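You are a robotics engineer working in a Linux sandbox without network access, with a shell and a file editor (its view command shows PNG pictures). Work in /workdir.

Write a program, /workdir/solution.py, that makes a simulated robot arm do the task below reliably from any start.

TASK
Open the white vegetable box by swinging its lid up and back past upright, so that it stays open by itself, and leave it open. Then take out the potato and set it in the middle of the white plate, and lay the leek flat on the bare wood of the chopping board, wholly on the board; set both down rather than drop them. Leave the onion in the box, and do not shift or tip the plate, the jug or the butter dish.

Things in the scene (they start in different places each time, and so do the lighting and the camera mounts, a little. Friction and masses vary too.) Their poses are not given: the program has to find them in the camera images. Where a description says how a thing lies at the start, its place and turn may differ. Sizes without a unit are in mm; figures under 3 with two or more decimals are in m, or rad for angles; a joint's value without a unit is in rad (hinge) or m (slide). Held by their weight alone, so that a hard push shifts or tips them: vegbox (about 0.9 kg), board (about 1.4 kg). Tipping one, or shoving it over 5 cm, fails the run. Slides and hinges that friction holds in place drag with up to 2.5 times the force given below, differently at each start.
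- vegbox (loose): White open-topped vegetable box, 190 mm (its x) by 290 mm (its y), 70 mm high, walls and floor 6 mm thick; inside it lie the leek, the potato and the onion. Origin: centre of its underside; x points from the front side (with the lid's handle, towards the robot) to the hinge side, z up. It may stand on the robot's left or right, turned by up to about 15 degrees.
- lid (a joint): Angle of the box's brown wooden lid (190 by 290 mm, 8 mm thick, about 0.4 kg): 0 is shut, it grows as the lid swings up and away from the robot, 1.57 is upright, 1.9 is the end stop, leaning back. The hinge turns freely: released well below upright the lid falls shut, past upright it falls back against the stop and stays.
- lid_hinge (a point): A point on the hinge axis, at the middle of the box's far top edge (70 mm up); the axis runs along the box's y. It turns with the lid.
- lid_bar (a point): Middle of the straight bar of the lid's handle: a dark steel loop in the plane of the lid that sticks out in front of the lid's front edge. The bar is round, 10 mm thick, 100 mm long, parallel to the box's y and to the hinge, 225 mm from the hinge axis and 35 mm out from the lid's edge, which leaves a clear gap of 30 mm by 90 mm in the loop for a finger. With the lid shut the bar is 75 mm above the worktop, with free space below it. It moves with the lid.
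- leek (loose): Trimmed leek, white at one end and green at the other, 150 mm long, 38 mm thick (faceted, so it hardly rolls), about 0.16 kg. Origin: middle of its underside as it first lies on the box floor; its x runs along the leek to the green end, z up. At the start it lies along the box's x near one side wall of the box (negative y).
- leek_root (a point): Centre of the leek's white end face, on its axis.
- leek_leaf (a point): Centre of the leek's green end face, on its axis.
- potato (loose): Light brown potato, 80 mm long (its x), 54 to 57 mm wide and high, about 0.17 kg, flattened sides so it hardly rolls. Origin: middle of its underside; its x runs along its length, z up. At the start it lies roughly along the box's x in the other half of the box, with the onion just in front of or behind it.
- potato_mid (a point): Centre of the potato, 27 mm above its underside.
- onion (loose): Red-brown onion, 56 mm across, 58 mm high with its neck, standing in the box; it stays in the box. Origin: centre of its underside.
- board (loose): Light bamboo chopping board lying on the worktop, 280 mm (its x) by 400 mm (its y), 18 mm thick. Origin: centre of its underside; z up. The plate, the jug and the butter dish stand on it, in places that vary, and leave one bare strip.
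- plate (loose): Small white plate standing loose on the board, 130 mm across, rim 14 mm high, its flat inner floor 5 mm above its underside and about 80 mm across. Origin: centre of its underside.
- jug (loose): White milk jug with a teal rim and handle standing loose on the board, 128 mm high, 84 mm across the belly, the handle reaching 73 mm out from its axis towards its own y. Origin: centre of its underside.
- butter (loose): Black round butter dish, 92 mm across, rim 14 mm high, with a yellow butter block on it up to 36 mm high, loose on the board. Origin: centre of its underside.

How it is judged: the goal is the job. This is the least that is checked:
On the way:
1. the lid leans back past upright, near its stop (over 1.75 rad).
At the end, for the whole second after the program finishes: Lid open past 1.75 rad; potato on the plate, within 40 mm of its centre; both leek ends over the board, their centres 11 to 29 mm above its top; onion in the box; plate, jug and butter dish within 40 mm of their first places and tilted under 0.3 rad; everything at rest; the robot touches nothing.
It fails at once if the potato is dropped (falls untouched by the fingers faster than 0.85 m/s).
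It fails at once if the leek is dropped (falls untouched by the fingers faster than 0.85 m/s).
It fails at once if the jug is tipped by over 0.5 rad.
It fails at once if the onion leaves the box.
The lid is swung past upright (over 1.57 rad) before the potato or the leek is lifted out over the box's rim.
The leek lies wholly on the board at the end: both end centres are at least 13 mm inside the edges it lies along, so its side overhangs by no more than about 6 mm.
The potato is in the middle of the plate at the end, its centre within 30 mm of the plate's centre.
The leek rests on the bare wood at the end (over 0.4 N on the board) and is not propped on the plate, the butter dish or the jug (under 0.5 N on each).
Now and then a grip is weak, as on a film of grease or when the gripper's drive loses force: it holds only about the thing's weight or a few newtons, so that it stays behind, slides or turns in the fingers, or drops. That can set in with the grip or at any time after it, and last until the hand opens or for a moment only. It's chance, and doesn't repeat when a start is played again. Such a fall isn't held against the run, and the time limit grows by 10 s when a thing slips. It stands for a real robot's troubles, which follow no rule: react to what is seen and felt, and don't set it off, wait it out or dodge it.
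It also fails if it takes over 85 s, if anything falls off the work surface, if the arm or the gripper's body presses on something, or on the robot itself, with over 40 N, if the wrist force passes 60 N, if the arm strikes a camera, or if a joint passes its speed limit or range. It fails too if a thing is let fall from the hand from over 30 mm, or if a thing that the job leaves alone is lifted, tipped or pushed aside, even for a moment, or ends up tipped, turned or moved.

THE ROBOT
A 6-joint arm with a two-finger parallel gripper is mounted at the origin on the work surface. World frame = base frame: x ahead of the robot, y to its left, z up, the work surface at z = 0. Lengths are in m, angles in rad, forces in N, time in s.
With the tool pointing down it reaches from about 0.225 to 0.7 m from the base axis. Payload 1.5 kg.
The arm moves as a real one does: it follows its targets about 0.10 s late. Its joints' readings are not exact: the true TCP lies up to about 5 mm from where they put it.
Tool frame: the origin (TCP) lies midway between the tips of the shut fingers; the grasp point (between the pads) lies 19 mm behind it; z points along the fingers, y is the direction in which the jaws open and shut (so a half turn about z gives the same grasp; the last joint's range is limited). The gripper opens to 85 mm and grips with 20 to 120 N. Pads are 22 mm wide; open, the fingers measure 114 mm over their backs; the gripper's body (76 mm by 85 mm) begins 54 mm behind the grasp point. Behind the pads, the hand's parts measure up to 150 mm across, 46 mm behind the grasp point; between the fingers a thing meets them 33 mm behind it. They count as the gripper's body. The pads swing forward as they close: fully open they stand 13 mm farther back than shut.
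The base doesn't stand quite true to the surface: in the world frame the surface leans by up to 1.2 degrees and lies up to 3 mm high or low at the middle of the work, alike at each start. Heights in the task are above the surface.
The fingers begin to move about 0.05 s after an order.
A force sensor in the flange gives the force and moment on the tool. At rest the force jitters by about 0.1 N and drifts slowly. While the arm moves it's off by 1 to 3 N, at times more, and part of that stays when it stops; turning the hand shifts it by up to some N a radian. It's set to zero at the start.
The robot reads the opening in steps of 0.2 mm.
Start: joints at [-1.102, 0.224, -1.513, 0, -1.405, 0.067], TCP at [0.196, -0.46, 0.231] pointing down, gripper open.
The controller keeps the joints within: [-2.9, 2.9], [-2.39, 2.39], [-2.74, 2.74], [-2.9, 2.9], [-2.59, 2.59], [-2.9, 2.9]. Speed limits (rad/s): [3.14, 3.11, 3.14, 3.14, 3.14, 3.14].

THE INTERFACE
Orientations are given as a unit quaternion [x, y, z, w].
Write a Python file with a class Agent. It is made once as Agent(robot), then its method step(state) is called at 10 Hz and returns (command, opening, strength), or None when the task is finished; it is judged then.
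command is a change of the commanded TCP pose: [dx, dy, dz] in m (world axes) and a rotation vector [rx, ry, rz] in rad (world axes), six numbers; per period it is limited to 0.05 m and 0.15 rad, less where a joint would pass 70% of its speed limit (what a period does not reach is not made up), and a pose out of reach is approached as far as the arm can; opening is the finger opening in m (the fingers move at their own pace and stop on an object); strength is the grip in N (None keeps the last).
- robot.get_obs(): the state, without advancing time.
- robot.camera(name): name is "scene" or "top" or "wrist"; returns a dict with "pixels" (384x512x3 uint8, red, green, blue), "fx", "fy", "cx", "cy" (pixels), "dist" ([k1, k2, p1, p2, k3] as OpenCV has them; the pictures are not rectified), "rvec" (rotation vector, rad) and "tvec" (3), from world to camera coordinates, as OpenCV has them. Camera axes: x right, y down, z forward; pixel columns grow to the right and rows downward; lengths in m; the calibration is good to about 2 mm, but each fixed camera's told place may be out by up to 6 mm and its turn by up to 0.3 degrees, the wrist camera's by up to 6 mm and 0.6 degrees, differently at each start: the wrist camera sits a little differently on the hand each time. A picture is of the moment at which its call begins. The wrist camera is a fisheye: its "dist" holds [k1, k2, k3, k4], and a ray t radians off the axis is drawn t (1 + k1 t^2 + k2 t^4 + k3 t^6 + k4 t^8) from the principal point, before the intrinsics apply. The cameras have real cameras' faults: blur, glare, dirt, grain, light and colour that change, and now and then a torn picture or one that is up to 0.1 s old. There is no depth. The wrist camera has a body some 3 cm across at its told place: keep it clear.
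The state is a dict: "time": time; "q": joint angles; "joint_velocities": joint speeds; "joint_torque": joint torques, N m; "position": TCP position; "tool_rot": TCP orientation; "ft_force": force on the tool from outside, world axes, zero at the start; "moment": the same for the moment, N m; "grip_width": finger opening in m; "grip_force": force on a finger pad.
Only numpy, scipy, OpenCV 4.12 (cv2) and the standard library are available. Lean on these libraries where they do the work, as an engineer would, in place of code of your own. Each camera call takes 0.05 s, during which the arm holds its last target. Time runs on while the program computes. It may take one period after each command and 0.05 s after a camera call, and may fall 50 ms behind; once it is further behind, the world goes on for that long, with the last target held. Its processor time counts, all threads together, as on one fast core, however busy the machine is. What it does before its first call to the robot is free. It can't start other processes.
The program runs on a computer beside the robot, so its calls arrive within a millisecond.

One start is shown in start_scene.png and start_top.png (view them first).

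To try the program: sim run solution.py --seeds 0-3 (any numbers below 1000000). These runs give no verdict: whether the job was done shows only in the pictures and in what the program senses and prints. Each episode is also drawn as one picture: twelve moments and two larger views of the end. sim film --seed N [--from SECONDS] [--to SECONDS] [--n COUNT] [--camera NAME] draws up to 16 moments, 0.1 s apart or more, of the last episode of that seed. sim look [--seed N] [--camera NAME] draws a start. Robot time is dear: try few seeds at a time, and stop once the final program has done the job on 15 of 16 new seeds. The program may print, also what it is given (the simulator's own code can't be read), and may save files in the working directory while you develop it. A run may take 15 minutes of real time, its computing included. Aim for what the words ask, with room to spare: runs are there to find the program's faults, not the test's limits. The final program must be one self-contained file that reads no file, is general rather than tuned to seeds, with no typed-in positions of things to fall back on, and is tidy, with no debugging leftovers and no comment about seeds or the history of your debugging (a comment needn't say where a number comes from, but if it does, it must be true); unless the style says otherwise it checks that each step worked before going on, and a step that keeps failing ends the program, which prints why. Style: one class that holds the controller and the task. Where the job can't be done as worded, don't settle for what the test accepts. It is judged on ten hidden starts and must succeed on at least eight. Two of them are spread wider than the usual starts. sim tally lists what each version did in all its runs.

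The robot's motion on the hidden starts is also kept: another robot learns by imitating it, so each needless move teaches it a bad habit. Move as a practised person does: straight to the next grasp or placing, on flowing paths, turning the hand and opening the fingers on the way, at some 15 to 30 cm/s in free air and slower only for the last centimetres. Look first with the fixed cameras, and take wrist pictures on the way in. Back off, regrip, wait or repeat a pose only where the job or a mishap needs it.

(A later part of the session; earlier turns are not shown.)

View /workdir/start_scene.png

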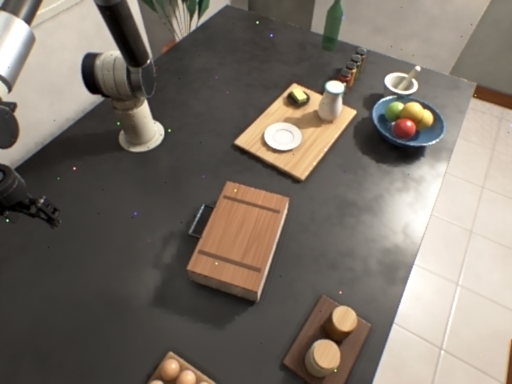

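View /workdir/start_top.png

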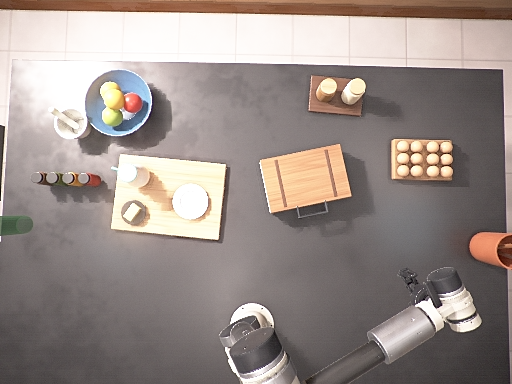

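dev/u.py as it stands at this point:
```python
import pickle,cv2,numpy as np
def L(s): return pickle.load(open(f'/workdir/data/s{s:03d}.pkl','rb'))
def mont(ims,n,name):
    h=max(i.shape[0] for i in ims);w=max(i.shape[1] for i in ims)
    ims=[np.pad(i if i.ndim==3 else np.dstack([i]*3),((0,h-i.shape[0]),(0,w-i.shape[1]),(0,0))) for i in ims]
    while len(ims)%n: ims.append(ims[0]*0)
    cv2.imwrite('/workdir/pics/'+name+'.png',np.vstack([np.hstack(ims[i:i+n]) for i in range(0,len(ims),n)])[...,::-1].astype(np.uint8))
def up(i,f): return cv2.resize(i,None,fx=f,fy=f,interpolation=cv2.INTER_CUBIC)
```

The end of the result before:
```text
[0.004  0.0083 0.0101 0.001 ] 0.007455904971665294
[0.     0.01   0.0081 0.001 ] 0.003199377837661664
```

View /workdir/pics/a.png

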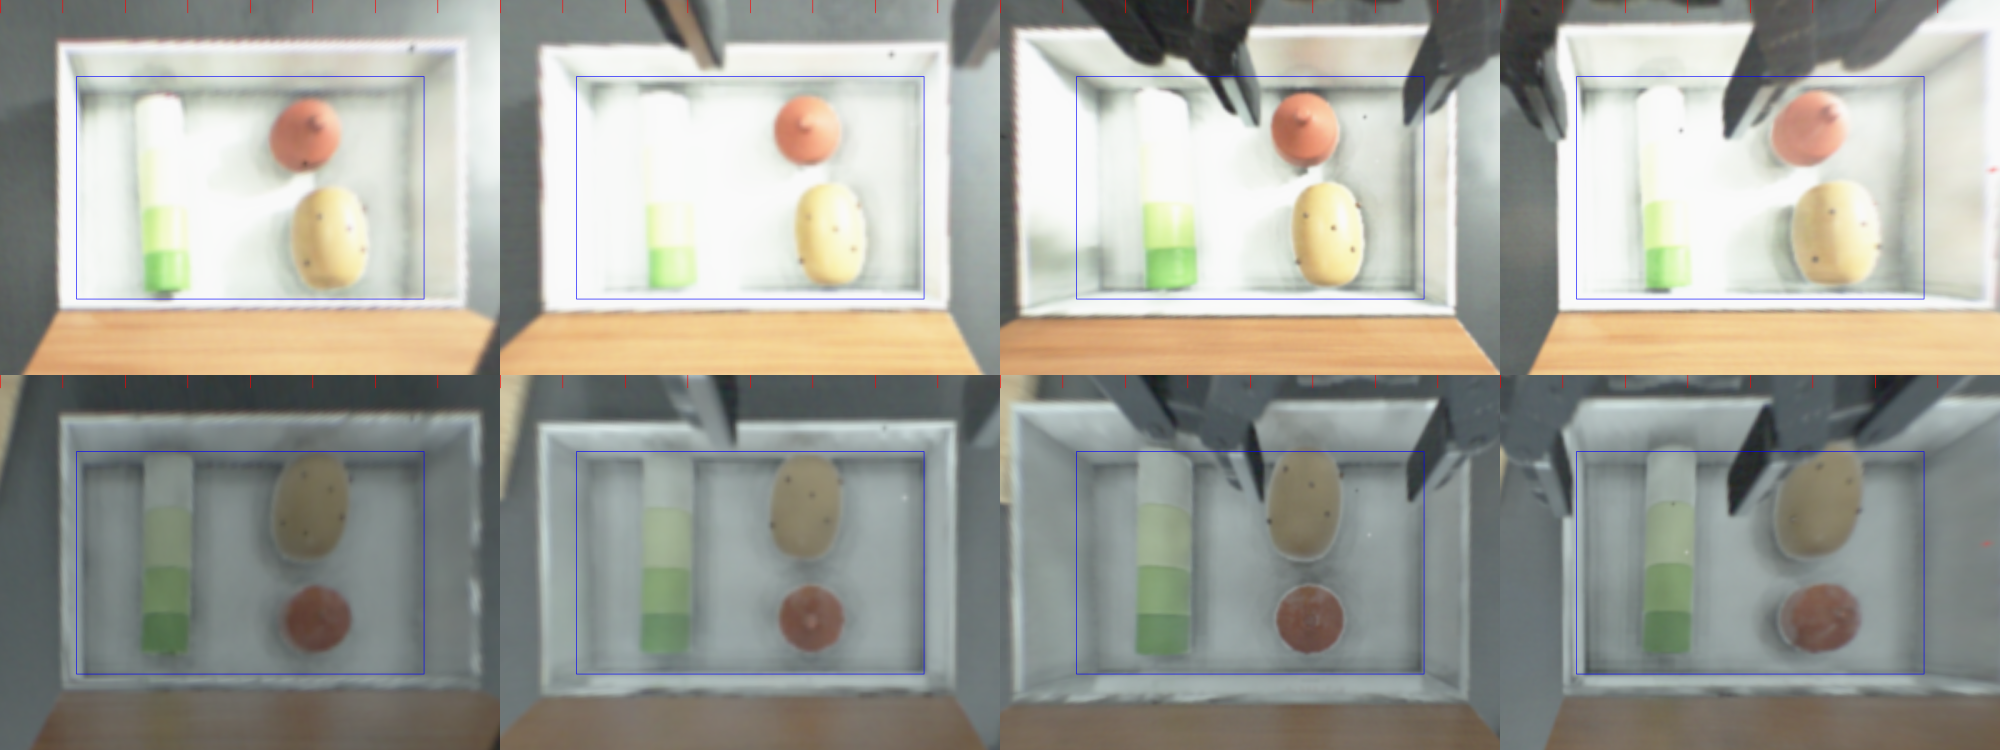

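```bash
cd /workdir; cat > solution.py <<'E'
"""Open the vegetable box, set the potato on the plate and lay the leek on the board.

Everything is worked out in the frame of the work surface (z = 0 on the worktop).
A thing's pose is [x, y, z, yaw], z being the height of its underside.
A hand pose is [x, y, z, heading, tilt, roll]: the hand points down, is rolled about the
vertical, then tilted so that its fingers point towards the heading.
"""
from itertools import product
from types import SimpleNamespace

import cv2
import numpy as np
from scipy.optimize import least_squares
from scipy.spatial.transform import Rotation

cv2.setNumThreads(1)

PERIOD = 0.1
FREE_SPEED, NEAR_SPEED, TOUCH_SPEED = 0.28, 0.06, 0.015
ACCELERATION = 0.6
TURN_RADIUS = 0.22                 # metres of path that one radian of hand turn counts for
GRIP = 25.0
ATTEMPTS = 4

# The worktop in the robot's base frame, measured with the cameras.
SURFACE_TURN = Rotation.from_rotvec([0.009, -0.009, 0.0])
SURFACE_ORIGIN = np.array([0.0, 0.0, -0.002])

BOX_HALF, BOX_HEIGHT, WALL = np.array([0.095, 0.145]), 0.070, 0.006
BAR_RADIUS, BAR_RISE, LID_STOP = 0.225, 0.022, 1.9
BOARD_HALF, BOARD_TOP, PLATE_FLOOR = np.array([0.14, 0.20]), 0.018, 0.005


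# ---------------------------------------------------------------- shapes

def ring(radius, z, count=24):
    angle = np.arange(count) * 2 * np.pi / count
    return np.c_[radius * np.cos(angle), radius * np.sin(angle), np.full(count, z)]


def slab(half, low, high):
    return np.array(list(product((-half[0], half[0]), (-half[1], half[1]), (low, high))))


def along(segments, spacing):
    """Evenly spread points on straight segments, and the direction at each."""
    segments = np.asarray(segments, float)
    step = segments[:, 1] - segments[:, 0]
    length = np.linalg.norm(step, axis=1)
    ends = np.cumsum(length)
    at = np.arange(spacing / 2, ends[-1], spacing)
    index = np.searchsorted(ends, at)
    direction = step[index] / length[index, None]
    return segments[index, 1] - direction * (ends[index] - at)[:, None], direction


def silhouette(vertices, eye):
    """The edges that bound a convex body seen from a point, anticlockwise as seen."""
    rays = vertices - eye
    facing = Rotation.align_vectors([0, 0, -1], rays.mean(0))[0].apply(rays)
    flat = facing[:, :2] / np.maximum(-facing[:, 2:], 1e-3)
    hull = vertices[cv2.convexHull(np.float32(flat), returnPoints=False).ravel()]
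    return np.stack([hull, np.roll(hull, -1, 0)], 1)


def potato_body():
    x = 0.040 * np.sin(np.linspace(-1.4, 1.4, 9))
    girth = 0.028 * (1 - np.abs(x / 0.040) ** 2.6) ** (1 / 2.6)
    return np.vstack([ring(r, at, 12)[:, ::-1] for r, at in zip(girth, x)]) + [0, 0, 0.027]


def leek_part(start):
    """The leek from a place on its axis to its green end."""
    return np.vstack([ring(0.019, at, 12)[:, ::-1] for at in (start, 0.075)]) + [0, 0, 0.019]


def appearance(parts, level, tone, faint, spacing):
    """How a thing looks: convex parts within which `tone`, a function of the logarithms of
    red, green and blue, is higher than around them. `level` is the height of its outline seen
    from above, and `faint` the step in tone that counts as half an edge."""
    return SimpleNamespace(parts=parts, level=level, tone=tone, faint=faint, spacing=spacing)


LOOKS = {
    "box": appearance([slab(BOX_HALF - 0.0005, 0.071, 0.078)], 0.078,
                      lambda r, g, b: r - b, 0.05, 0.016),
    "board": appearance([slab(BOARD_HALF, 0.006, BOARD_TOP)], BOARD_TOP,
                        lambda r, g, b: 1.3 * r - b, 0.06, 0.024),
    "plate": appearance([ring(0.065, 0.013)], 0.013,
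                        lambda r, g, b: 1.3 * b - r, 0.03, 0.012),
    "butter": appearance([ring(0.046, 0.013)], 0.013,
                         lambda r, g, b: b - 1.6 * r, 0.06, 0.010),
    "jug": appearance([ring(0.034, 0.126)], 0.126,
                      lambda r, g, b: (g + b) / 2 - r, 0.05, 0.008),
    "onion": appearance([np.vstack([ring(0.028, 0.026), ring(0.020, 0.044), ring(0.020, 0.008)])],
                        0.026, lambda r, g, b: r - g, 0.10, 0.008),
    "potato": appearance([potato_body()], 0.027,
                         lambda r, g, b: g - b - 0.6 * np.abs(r - g - 0.1), 0.06, 0.006),
    "leek": appearance([leek_part(-0.038), leek_part(0.007), leek_part(0.042)], 0.019,
                       lambda r, g, b: 2 * g - r - b, 0.08, 0.010),
}

# Width between the pads, opening to approach with, and height of the TCP above the underside.
HOLDS = {
    "potato": SimpleNamespace(width=0.056, opening=0.080, height=0.012,
                              spheres=[(x, 0, 0.027, 0.028) for x in (-0.012, 0.012)]),
    "leek": SimpleNamespace(width=0.038, opening=0.060, height=0.008,
                            spheres=[(x, 0, 0.019, 0.021) for x in np.linspace(-0.06, 0.06, 7)]),
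}


def finger_edges():
    """Outline of the open fingers in the tool frame, as the wrist camera sees it."""
    right = 1e-3 * np.array([
        [(11, 50, -15.7), (11, 42.5, -15.7)], [(6.5, 56.1, -42), (6.5, 55.6, -19)],
        [(13.5, 65.8, -110), (13.5, 71.4, -67)], [(6.5, 67, -54.4), (6.5, 60, -54)],
        [(13.5, 72, -60.3), (13.5, 65, -59.3)], [(11, 42.5, -15), (11, 42.5, -45)]])
    left = (right * [1, -1, 1])[:, ::-1]
    left[-1, :, 0] *= -1
    share = np.linspace(0, 1, 7)[:, None, None]
    edges = np.vstack([right, left])
    cuts = edges[:, 0] + share * (edges[:, 1] - edges[:, 0])
    direction = np.diff(cuts, axis=0).reshape(-1, 3)
    return (cuts[:-1].reshape(-1, 3) + direction / 2,
            direction / np.linalg.norm(direction, axis=1, keepdims=True))


def hand_spheres(opening):
    """Spheres (x, y, z, radius in the tool frame) that cover the hand and its camera."""
    half = opening / 2
    side = [(half + 0.005, -0.012, 0.012), (half + 0.005, -0.032, 0.012),
            (half + 0.018, -0.064, 0.016), (0.050, -0.100, 0.020)]
    return np.array([(0, sign * y, z, r) for y, z, r in side for sign in (-1, 1)]
                    + [(0, 0, -0.110, 0.045), (0, 0, -0.170, 0.048), (0, 0, -0.240, 0.050),
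                       (0.078, 0.008, -0.142, 0.024), (0.050, 0.004, -0.160, 0.026)])


# ---------------------------------------------------------------- frames and paths

def wrap(angle, period=2 * np.pi):
    return (angle + period / 2) % period - period / 2


def yaw_matrix(yaw):
    return Rotation.from_euler("z", yaw).as_matrix()


def from_frame(pose, points):
    return np.asarray(points) @ yaw_matrix(pose[3]).T + pose[:3]


def into_frame(pose, points):
    return (np.asarray(points) - pose[:3]) @ yaw_matrix(pose[3])


def hand_turn(hand):
    angles = np.asarray(hand)[..., 3:] * [1, -1, 1]
    return Rotation.from_euler("ZYZ", angles) * Rotation.from_euler("x", np.pi)


def shifted(hand, offset):
    return hand + np.r_[offset, 0, 0, 0]


def drawn_back(hand, distance):
    return shifted(hand, hand_turn(hand).apply([0, 0, -distance]))


def path_length(path):
    step = np.diff(path, axis=0)
    turn = (hand_turn(path[1:]) * hand_turn(path[:-1]).inv()).magnitude()
    each = np.maximum(np.linalg.norm(step[:, :3], axis=1), TURN_RADIUS * turn)
    return np.r_[0, np.cumsum(each + 1e-9)]


def resample(path, given, wanted):
    return np.stack([np.interp(wanted, given, column) for column in path.T], 1)


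def rounded(waypoints, radius=0.06):
    """A dense path through the waypoints, its corners rounded off."""
    waypoints = np.array(waypoints)
    legs = np.diff(path_length(waypoints))
    room = legs / 2
    room[[0, -1]] = 0.6 * legs[[0, -1]]
    share = np.linspace(0, 1, 9)[:, None]
    pieces = [waypoints[:1]]
    for i in range(1, len(waypoints) - 1):
        corner = waypoints[i]
        before = corner + (waypoints[i - 1] - corner) * min(radius, room[i - 1]) / legs[i - 1]
        after = corner + (waypoints[i + 1] - corner) * min(radius, room[i]) / legs[i]
        pieces.append((1 - share) ** 2 * before + 2 * share * (1 - share) * corner
                      + share ** 2 * after)
    path = np.vstack(pieces + [waypoints[-1:]])
    length = path_length(path)
    return resample(path, length, np.linspace(0, length[-1], int(length[-1] / 0.004) + 4))


def timed(path, top_speed, slow_end, end_speed):
    """One pose per period along a path: slower in bends, and over its last stretch."""
    length = path_length(path)
    step = np.diff(length)
    bend = np.linalg.norm(np.gradient(np.gradient(path[:, :3], length, axis=0), length, axis=0), axis=1)
    speed = np.minimum(top_speed, np.sqrt(1.5 * ACCELERATION / (bend + 1e-6)))
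    speed[length > length[-1] - slow_end] = NEAR_SPEED
    speed[0], speed[-1] = 0.02, end_speed
    gain = 2 * ACCELERATION * length
    speed = np.sqrt(np.minimum(np.minimum.accumulate(speed ** 2 - gain) + gain,
                               np.minimum.accumulate((speed ** 2 + gain)[::-1])[::-1] - gain))
    time = np.r_[0, np.cumsum(2 * step / (speed[1:] + speed[:-1]))]
    return resample(path, time, np.linspace(0, time[-1], int(np.ceil(time[-1] / PERIOD)) + 1)[1:])


# ---------------------------------------------------------------- pictures

def project(view, points):
    local = points.reshape(-1, 3) @ view.turn.T + view.shift
    local[:, 2] = np.maximum(local[:, 2], 1e-3)
    model = cv2.fisheye if view.fisheye else cv2
    pixels = model.projectPoints(local[:, None], np.zeros(3), np.zeros(3), view.matrix, view.dist)[0]
    return pixels.reshape(points.shape[:-1] + (2,))


def sample(view, pixels, tone):
    """The tone at some pixels, and whether each shows the scene rather than the hand."""
    pixels = np.float32(pixels)
    colour = cv2.remap(view.colour, pixels, None, cv2.INTER_LINEAR, borderMode=cv2.BORDER_REPLICATE)
    return tone(*cv2.split(colour)), cv2.remap(view.clear, pixels, None, cv2.INTER_NEAREST) > 0


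def from_above(view, corner, size, cell, height, tone):
    """A picture redrawn on a level grid (rows along x, columns along y)."""
    coarse = 8
    x, y = (corner[i] + cell * (coarse * np.arange(-1, size[i] // coarse + 2) + (coarse - 1) / 2)
            for i in range(2))
    pixels = project(view, np.dstack(np.broadcast_arrays(x[:, None], y[None], height)))
    pixels = cv2.resize(pixels, None, fx=coarse, fy=coarse)[coarse:, coarse:]
    return sample(view, pixels[:size[0], :size[1]], tone)


def search(name, views, centre, reach, floor, yaws, cell, allowed=None):
    """The pose within reach of a centre at which a thing's outline best matches the pictures,
    and the match (1 at best). `allowed` tells which places may be considered."""
    look = LOOKS[name]
    edges = np.vstack([silhouette(part, np.array([0, 0, 10.0])) for part in look.parts])
    points, direction = along(edges * [1, 1, 0], 1.5 * look.spacing)
    inward = np.cross([0, 0, 1], direction)
    border = int(np.linalg.norm(points, axis=1).max() / cell) + 2
    rows, columns = (2 * np.broadcast_to(reach, 2) / cell).astype(int) + 1
    corner = np.asarray(centre[:2]) - reach
    slope, seen = 0, 0
    for view in views:
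        tone, clear = from_above(view, corner - border * cell, (rows + 2 * border, columns + 2 * border),
                                 cell, floor + look.level, look.tone)
        tone = cv2.GaussianBlur(tone, (0, 0), 1.0)
        gradient = np.stack([cv2.Sobel(tone, -1, 0, 1), cv2.Sobel(tone, -1, 1, 0)]) / 4
        slope = slope + clear * gradient / (np.hypot(*gradient) + look.faint)
        seen = seen + np.float32(clear)
    slope /= np.maximum(seen, 1)
    places = np.dstack(np.broadcast_arrays(corner[0] + cell * np.arange(rows)[:, None],
                                           corner[1] + cell * np.arange(columns), floor))
    barred = np.float32(0 if allowed is None else ~allowed(places))
    best_pose, best = None, -np.inf
    for yaw in yaws:
        turn = yaw_matrix(yaw)[:2].T
        match = np.zeros((rows, columns), np.float32)
        for (i, j), (dx, dy) in zip(np.rint(points @ turn / cell).astype(int) + border,
                                    (inward @ turn).tolist()):
            match += dx * slope[0, i:i + rows, j:j + columns] + dy * slope[1, i:i + rows, j:j + columns]
        _, peak, _, (j, i) = cv2.minMaxLoc(match / len(points) - barred)
        if peak > best:
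            best_pose, best = np.r_[places[i, j], yaw], peak
    return best_pose, best


def align(view, points, direction, pose, reach, tone, faint):
    """Move a pose, by about `reach` at most in each of its four parts, so that edge points given
    in its frame fall on steps in tone. Returns the pose and the share of points that then do."""
    reach = np.asarray(reach, float)
    free = np.flatnonzero(reach)
    start = pose
    for coarse in (True, False, False):
        pixels = project(view, from_frame(pose, points))
        tangent = project(view, from_frame(pose, points + 1e-3 * direction)) - pixels
        inward = tangent[:, ::-1] * [1, -1] / (np.linalg.norm(tangent, axis=1, keepdims=True) + 1e-9)
        effect = np.stack([np.sum((project(view, from_frame(pose + 0.1 * move, points)) - pixels) * inward, 1)
                           for move in np.diag(reach)[free]], 1) / 0.1
        span = min(np.ceil(np.abs(effect).sum(1).max()) + 2, 40) if coarse else 3
        offsets = np.arange(-span - 1, span + 1.25, 0.5)
        values, clear = sample(view, pixels[:, None] + inward[:, None] * offsets[:, None], tone)
        rise = (values[:, 4:] - values[:, :-4]) * (clear[:, 4:] & clear[:, :-4])
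        offsets = offsets[2:-2]
        strength = rise / (np.abs(rise) + 2 * faint)
        each = np.arange(len(points))
        if coarse:
            counts = np.clip(np.abs(effect).max(0) / 1.5, 1, 7).astype(int) * 2 + 1
            moves = np.stack(np.meshgrid(*[np.linspace(-1, 1, n) for n in counts]), -1).reshape(-1, len(free))
            index = np.clip(np.rint(2 * (moves @ effect.T + span)).astype(int), 0, len(offsets) - 1)
            move = moves[np.argmax(strength[each, index].mean(1) - 0.02 * np.sum(moves ** 2, 1))]
        else:
            peak = rise.argmax(1)
            around = np.maximum(rise - 0.6 * rise[each, peak, None], 0) * (np.abs(offsets - offsets[peak, None]) < 2)
            found = around @ offsets / (around.sum(1) + 1e-9)
            weight = np.maximum(strength[each, peak], 0)
            moved = (pose - start)[free] / reach[free]
            move = least_squares(lambda m: np.r_[weight * (effect @ m - found), moved + m], 0 * moved,
                                 lambda m: np.vstack([weight[:, None] * effect, np.eye(len(free))]),
                                 loss="soft_l1", f_scale=0.5, max_nfev=8).x
        pose = pose + move @ np.diag(reach)[free]
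    return pose, np.mean((np.abs(effect @ move - found) < 1.2) & (weight > 0.3))


def refine(name, view, pose, reach):
    """Fit a thing's silhouette to one picture."""
    look = LOOKS[name]
    eye = into_frame(pose, -view.turn.T @ view.shift)
    edges = np.vstack([silhouette(part, eye) for part in look.parts])
    return align(view, *along(edges, look.spacing), pose, reach, look.tone, look.faint)


# ---------------------------------------------------------------- the controller and the task

class Agent:
    def __init__(self, robot):
        self.robot = robot
        self.state = None
        self.hand = None               # the commanded hand pose
        self.opening = 0.085
        self.mount = np.zeros(3)       # error in the wrist camera's told place, tool frame
        self.things = {}
        self.jug_handle = None
        self.lid_open = False
        self.task = self.run()

    def step(self, state):
        self.state = state
        try:
            return next(self.task, None)
        except RuntimeError as reason:
            print(f"Stopped at {state['time']:.1f} s: {reason}")
            return None

    def run(self):
        self.survey()
        yield from self.open_lid()
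E
cat > dev/u.py <<'E'
import pickle,cv2,numpy as np,sys,time
sys.path.insert(0,'/workdir')
np.set_printoptions(precision=4,suppress=True,linewidth=220)
def L(s): return pickle.load(open(f'/workdir/data/s{s:03d}.pkl','rb'))
def RUN(s): return pickle.load(open(f'/workdir/data/run{s}.pkl','rb'))
def mont(ims,n,name):
    h=max(i.shape[0] for i in ims);w=max(i.shape[1] for i in ims)
    ims=[np.pad(i if i.ndim==3 else np.dstack([i]*3),((0,h-i.shape[0]),(0,w-i.shape[1]),(0,0))) for i in ims]
    while len(ims)%n: ims.append(ims[0]*0)
    cv2.imwrite('/workdir/pics/'+name+'.png',np.vstack([np.hstack(ims[i:i+n]) for i in range(0,len(ims),n)])[...,::-1].astype(np.uint8))
def up(i,f): return cv2.resize(i,None,fx=f,fy=f,interpolation=cv2.INTER_CUBIC)
class Fake:
    def __init__(s,ims): s.q=list(ims); s.st=ims[0][1]
    def camera(s,n):
        i=[k for k,x in enumerate(s.q) if x[0]==n][0]; _,s.st,c=s.q.pop(i); return c
    def get_obs(s): return s.st
def draw(S,view,things,f=2,img=None):
    im=np.exp(view.colour);im=im-im.min();im=up(np.uint8(np.clip(im/np.percentile(im,99),0,1)**.8*255),f)
    im[up(view.clear,f)==0]//=2
    for n,p in things.items():
        lk=S.LOOKS[n];eye=S.into_frame(p,-view.turn.T@view.shift)
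        P,_=S.along(np.vstack([S.silhouette(a,eye) for a in lk.parts]),lk.spacing)
        for q in S.project(view,S.from_frame(p,P)): cv2.circle(im,tuple(np.int32((q+.5)*f-.5+.5)),1 if f>1.5 else 0,(255,0,255),-1)
    return im
E
cat >> solution.py <<'E'

    # ------------------------------------------------------------ sensing

    def tcp(self, state=None):
        """The measured place and turn of the tool."""
        state = state or self.state
        back = SURFACE_TURN.inv()
        return back.apply(state["position"] - SURFACE_ORIGIN), back * Rotation.from_quat(state["tool_rot"])

    def picture(self, camera, frames=1):
        """Take a picture: white-balanced log colours, the camera's pose, and a mask of the hand."""
        shots = [self.robot.camera(camera) for _ in range(frames)]
        shot = shots[0]
        state = self.robot.get_obs()
        pixels = cv2.GaussianBlur(np.mean([s["pixels"] for s in shots], 0, dtype=np.float32), (0, 0), 0.7)
        colour = cv2.log(pixels + 0.12 * float(pixels[::8, ::8].mean()) + 2)
        middle = colour[60:320:4, 100:410:4].reshape(-1, 3)
        colour -= np.median(middle - middle.mean(1, keepdims=True), axis=0)
        turn = cv2.Rodrigues(np.asarray(shot["rvec"], float))[0]
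        view = SimpleNamespace(
            colour=colour, clear=np.ones(colour.shape[:2], np.uint8), fisheye=camera == "wrist",
            matrix=np.array([[shot["fx"], 0, shot["cx"]], [0, shot["fy"], shot["cy"]], [0, 0, 1]]),
            dist=np.asarray(shot["dist"], float), turn=turn @ SURFACE_TURN.as_matrix(),
            shift=shot["tvec"] + turn @ SURFACE_ORIGIN)
        if view.fisheye and self.on_hand is not None:
            view.shift = view.shift - self.on_hand.turn @ self.mount
            self.mask_hand(view, state["grip_width"] / 2)
        return view

    def mask_hand(self, view, half):
        side = np.array([(0.034, 0.0, -0.086), (-0.020, max(half - 0.024, 0), -0.042),
                         (-0.011, max(half - 0.003, 0), -0.030), (0.013, max(half - 0.003, 0), -0.002),
                         (0.013, half + 0.016, -0.002), (0.016, half + 0.036, -0.050),
                         (0.016, 0.078, -0.112), (0.016, 0.060, -0.150), (0.045, 0.030, -0.160)])
        outline = project(self.on_hand, np.vstack([side, (side * [1, -1, 1])[::-1]]) - self.mount)
        cv2.fillPoly(view.clear, [np.int32(np.rint(outline))], 0)

    def calibrate_wrist(self):
        """Find how the wrist camera sits on the hand from where it sees the open fingers."""
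        view = self.picture("wrist", frames=2)
        place, turn = self.tcp()
        view.shift = view.shift + view.turn @ place
        view.turn = view.turn @ turn.as_matrix()
        pose, share = align(view, *finger_edges(), np.array([0, 0, -0.003, 0]), (0.008, 0.008, 0.006, 0),
                            lambda r, g, b: -(r + g + b) / 3, 0.08)
        self.on_hand = view
        if share > 0.4:
            self.mount = -pose[:3]
        return share

    def find_board_things(self, views):
        board = self.things["board"]
        taken = []
        scores = []
        for name, radius in (("jug", 0.042), ("butter", 0.046), ("plate", 0.065)):
            def allowed(places):
                free = np.all(np.abs(into_frame(board, places)[..., :2]) < BOARD_HALF - 0.5 * radius, -1)
                for other, other_radius in taken:
                    free &= np.linalg.norm(places[..., :2] - other[:2], axis=-1) > radius + other_radius - 0.01
                return free
            self.things[name], match = search(name, views, board, 0.22, BOARD_TOP, [0], 0.004, allowed)
            taken.append((self.things[name], radius))
            scores.append(match)
        return scores
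E
sed -i 's/        self.jug_handle = None/        self.on_hand = None            # the wrist camera in the tool frame/' solution.py
cd dev; cat > t1.py <<'E'
from u import *
import solution as S
o=[];o2=[]
for s in range(24):
    d=L(s);a=S.Agent(Fake([(n,d['st'],c) for n in('top','scene','wrist') for c in d[n]]));a.state=d['st']
    t0=time.process_time()
    V=[a.picture('top'),a.picture('scene')];sh=a.calibrate_wrist()
    m=[]
    for n in('box','board'):
        a.things[n],k=S.search(n,V,(.52,0),(.25,.5),0,np.arange(-.5,.51,.04),.006);m.append(k)
    m+=a.find_board_things(V)
    print(s,(a.mount*1000).round(1),round(sh,2),np.round(m,2),round(time.process_time()-t0,3),[ (round(r[1],2),(r[0]-a.things[n])[[0,1,3]].round(3)) for n in('box','board') for v in V for r in [S.refine(n,v,a.things[n],(.012,.012,0,.04))]])
    o.append(draw(S,V[0],a.things,1.5)[150:400,130:640])
mont(o,4,'a')
E
python3 t1.py
```

View /workdir/pics/a.png

```text
0 [ 2.6 -1.5  4.3] 0.86 [0.8  0.6  0.2  0.51 0.73] 0.086 [(np.float64(0.87), array([0.008, 0.002, 0.013])), (np.float64(0.38), array([-0.004,  0.002,  0.004])), (np.float64(0.98), array([ 0.008, -0.002,  0.02 ])), (np.float64(0.74), array([-0.004,  0.003,  0.019]))]
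1 [2.  4.4 3.1] 0.88 [0.78 0.78 0.32 0.78 0.86] 0.079 [(np.float64(1.0), array([-0.001,  0.005,  0.003])), (np.float64(0.34), array([ 0.004, -0.004,  0.   ])), (np.float64(1.0), array([-0.002,  0.006,  0.003])), (np.float64(0.57), array([ 0.005, -0.006, -0.001]))]
2 [3.7 0.3 1.4] 0.99 [0.81 0.72 0.48 0.62 0.75] 0.075 [(np.float64(0.51), array([ 0.005, -0.003,  0.02 ])), (np.float64(0.33), array([-0.008,  0.002,  0.005])), (np.float64(0.97), array([0.007, 0.001, 0.008])), (np.float64(0.86), array([-0.003,  0.003,  0.009]))]
3 [-0.9  0.5  4.7] 0.96 [0.69 0.73 0.37 0.82 0.85] 0.072 [(np.float64(0.87), array([0.002, 0.002, 0.012])), (np.float64(0.51), array([0.001, 0.004, 0.005])), (np.float64(0.88), array([-0.002, -0.001, -0.004])), (np.float64(0.6), array([-0.001,  0.003, -0.008]))]
4 [-1.3  0.5 -2.2] 0.9 [0.81 0.72 0.48 0.58 0.79] 0.073 [(np.float64(0.8), array([0.002, 0.   , 0.005])), (np.float64(0.38), array([-0.   ,  0.   ,  0.007])), (np.float64(0.93), array([ 0.001,  0.002, -0.004])), (np.float64(0.91), array([ 0.002,  0.006, -0.007]))]
5 [-4.4 -0.3 -0.6] 0.99 [0.76 0.78 0.28 0.83 0.82] 0.087 [(np.float64(1.0), array([0.   , 0.003, 0.026])), (np.float64(0.9), array([-0.005,  0.003,  0.023])), (np.float64(1.0), array([ 0.001, -0.   ,  0.007])), (np.float64(0.53), array([ 0.004, -0.006,  0.005]))]
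6 [-0.6 -1.2  6.1] 0.92 [0.8  0.61 0.27 0.69 0.35] 0.073 [(np.float64(0.54), array([ 0.   , -0.005,  0.021])), (np.float64(0.56), array([0.002, 0.001, 0.029])), (np.float64(0.86), array([-0.003, -0.003, -0.01 ])), (np.float64(0.66), array([ 0.003,  0.008, -0.014]))]
7 [-0.7  2.4  3.5] 0.96 [0.58 0.78 0.38 0.8  0.89] 0.096 [(np.float64(0.89), array([-0.006, -0.003,  0.005])), (np.float64(0.34), array([-0.001,  0.002, -0.006])), (np.float64(0.86), array([-0.001, -0.001,  0.011])), (np.float64(0.66), array([-0.001,  0.002,  0.002]))]
8 [0.7 3.2 3.3] 0.94 [0.72 0.51 0.26 0.41 0.6 ] 0.071 [(np.float64(0.54), array([-0.003,  0.   , -0.004])), (np.float64(0.3), array([ 0.002,  0.002, -0.008])), (np.float64(0.95), array([-0.004,  0.004, -0.007])), (np.float64(0.5), array([ 0.006,  0.001, -0.016]))]
9 [-0.3 -1.5  3.4] 0.97 [0.52 0.65 0.3  0.67 0.77] 0.077 [(np.float64(0.43), array([0.001, 0.002, 0.001])), (np.float64(0.67), array([-0.014,  0.01 , -0.006])), (np.float64(0.68), array([0.005, 0.   , 0.014])), (np.float64(0.5), array([0.001, 0.   , 0.024]))]
10 [ 3.4  4.2 -0.5] 0.83 [0.79 0.71 0.46 0.6  0.76] 0.073 [(np.float64(0.72), array([-0.003, -0.003,  0.003])), (np.float64(0.39), array([-0.002,  0.001, -0.006])), (np.float64(0.98), array([ 0.001, -0.003,  0.004])), (np.float64(0.98), array([0.002, 0.004, 0.002]))]
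11 [ 4.4 -0.4  0.5] 0.99 [0.79 0.54 0.41 0.5  0.6 ] 0.074 [(np.float64(0.93), array([0.003, 0.001, 0.024])), (np.float64(0.3), array([-0.001, -0.001,  0.019])), (np.float64(0.55), array([0.002, 0.004, 0.026])), (np.float64(0.48), array([ 0.004, -0.002,  0.019]))]
12 [-2.3  1.1  5.4] 0.94 [0.78 0.81 0.6  0.74 0.9 ] 0.08 [(np.float64(0.75), array([-0.   ,  0.002,  0.01 ])), (np.float64(0.98), array([ 0.001, -0.005,  0.008])), (np.float64(0.84), array([-0.003,  0.001,  0.019])), (np.float64(0.78), array([ 0.003, -0.006,  0.02 ]))]
13 [ 0.2 -1.9  4.6] 0.97 [0.76 0.82 0.55 0.74 0.86] 0.069 [(np.float64(0.97), array([0.002, 0.001, 0.02 ])), (np.float64(0.84), array([-0.006, -0.002,  0.003])), (np.float64(1.0), array([0.003, 0.005, 0.002])), (np.float64(0.62), array([-0.002,  0.   ,  0.001]))]
14 [ 2.2 -0.8  3.3] 0.93 [0.76 0.82 0.46 0.81 0.89] 0.07 [(np.float64(0.98), array([-0.   , -0.001,  0.044])), (np.float64(0.38), array([-0.004, -0.   ,  0.001])), (np.float64(1.0), array([0.001, 0.   , 0.026])), (np.float64(0.41), array([ 0.002, -0.003,  0.027]))]
15 [-1.7  6.   6. ] 0.94 [0.82 0.77 0.28 0.71 0.88] 0.068 [(np.float64(0.66), array([ 0.   , -0.001,  0.035])), (np.float64(0.67), array([-0.003, -0.   ,  0.022])), (np.float64(1.0), array([0.   , 0.003, 0.029])), (np.float64(0.79), array([0.006, 0.001, 0.015]))]
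16 [2.4 1.9 5.2] 0.96 [0.76 0.77 0.47 0.61 0.87] 0.091 [(np.float64(0.59), array([-0.006, -0.   ,  0.027])), (np.float64(0.98), array([-0.001,  0.007,  0.016])), (np.float64(0.66), array([-0.002, -0.003,  0.008])), (np.float64(0.93), array([0.006, 0.007, 0.005]))]
17 [-3.8  2.4  5.7] 0.94 [0.75 0.53 0.22 0.4  0.27] 0.073 [(np.float64(0.97), array([-0.   ,  0.003, -0.005])), (np.float64(0.57), array([ 0.006,  0.001, -0.008])), (np.float64(0.93), array([-0.006,  0.003,  0.002])), (np.float64(0.6), array([ 0.003,  0.002, -0.005]))]
18 [2.5 0.1 6.2] 0.96 [0.58 0.73 0.49 0.74 0.84] 0.1 [(np.float64(0.43), array([-0.007,  0.002,  0.008])), (np.float64(0.8), array([ 0.   ,  0.004, -0.004])), (np.float64(0.86), array([ 0.001, -0.001, -0.006])), (np.float64(0.66), array([ 0.009, -0.005, -0.008]))]
19 [1.  4.3 1.9] 0.99 [0.74 0.8  0.39 0.73 0.88] 0.098 [(np.float64(0.92), array([0.005, 0.002, 0.039])), (np.float64(0.38), array([-0.004, -0.   ,  0.02 ])), (np.float64(0.91), array([ 0.004,  0.003, -0.006])), (np.float64(0.52), array([-0.006, -0.002, -0.012]))]
20 [-0.7  0.3  4.4] 0.88 [0.72 0.82 0.58 0.74 0.9 ] 0.073 [(np.float64(1.0), array([-0.006,  0.003, -0.002])), (np.float64(0.57), array([0.002, 0.002, 0.003])), (np.float64(0.9), array([-0.003,  0.002,  0.   ])), (np.float64(0.48), array([-0.   ,  0.003, -0.004]))]
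21 [-2.   0.8  3.4] 0.94 [0.79 0.61 0.33 0.45 0.79] 0.074 [(np.float64(0.48), array([ 0.004, -0.001,  0.008])), (np.float64(0.44), array([-0.006, -0.005,  0.005])), (np.float64(0.64), array([ 0.003, -0.003,  0.017])), (np.float64(0.9), array([-0.005,  0.004,  0.014]))]
22 [ 2.  -0.1  0.4] 0.86 [0.77 0.69 0.38 0.73 0.85] 0.088 [(np.float64(0.97), array([0.002, 0.005, 0.015])), (np.float64(0.38), array([0.002, 0.007, 0.021])), (np.float64(0.6), array([-0.   , -0.002,  0.009])), (np.float64(0.52), array([-0.002,  0.002,  0.002]))]
23 [0.7 0.6 6.9] 0.94 [0.79 0.62 0.45 0.64 0.85] 0.079 [(np.float64(0.61), array([ 0.004, -0.003,  0.015])), (np.float64(0.49), array([0.001, 0.003, 0.012])), (np.float64(0.59), array([ 0.007,  0.001, -0.001])), (np.float64(0.95), array([ 0.006,  0.011, -0.007]))]
```

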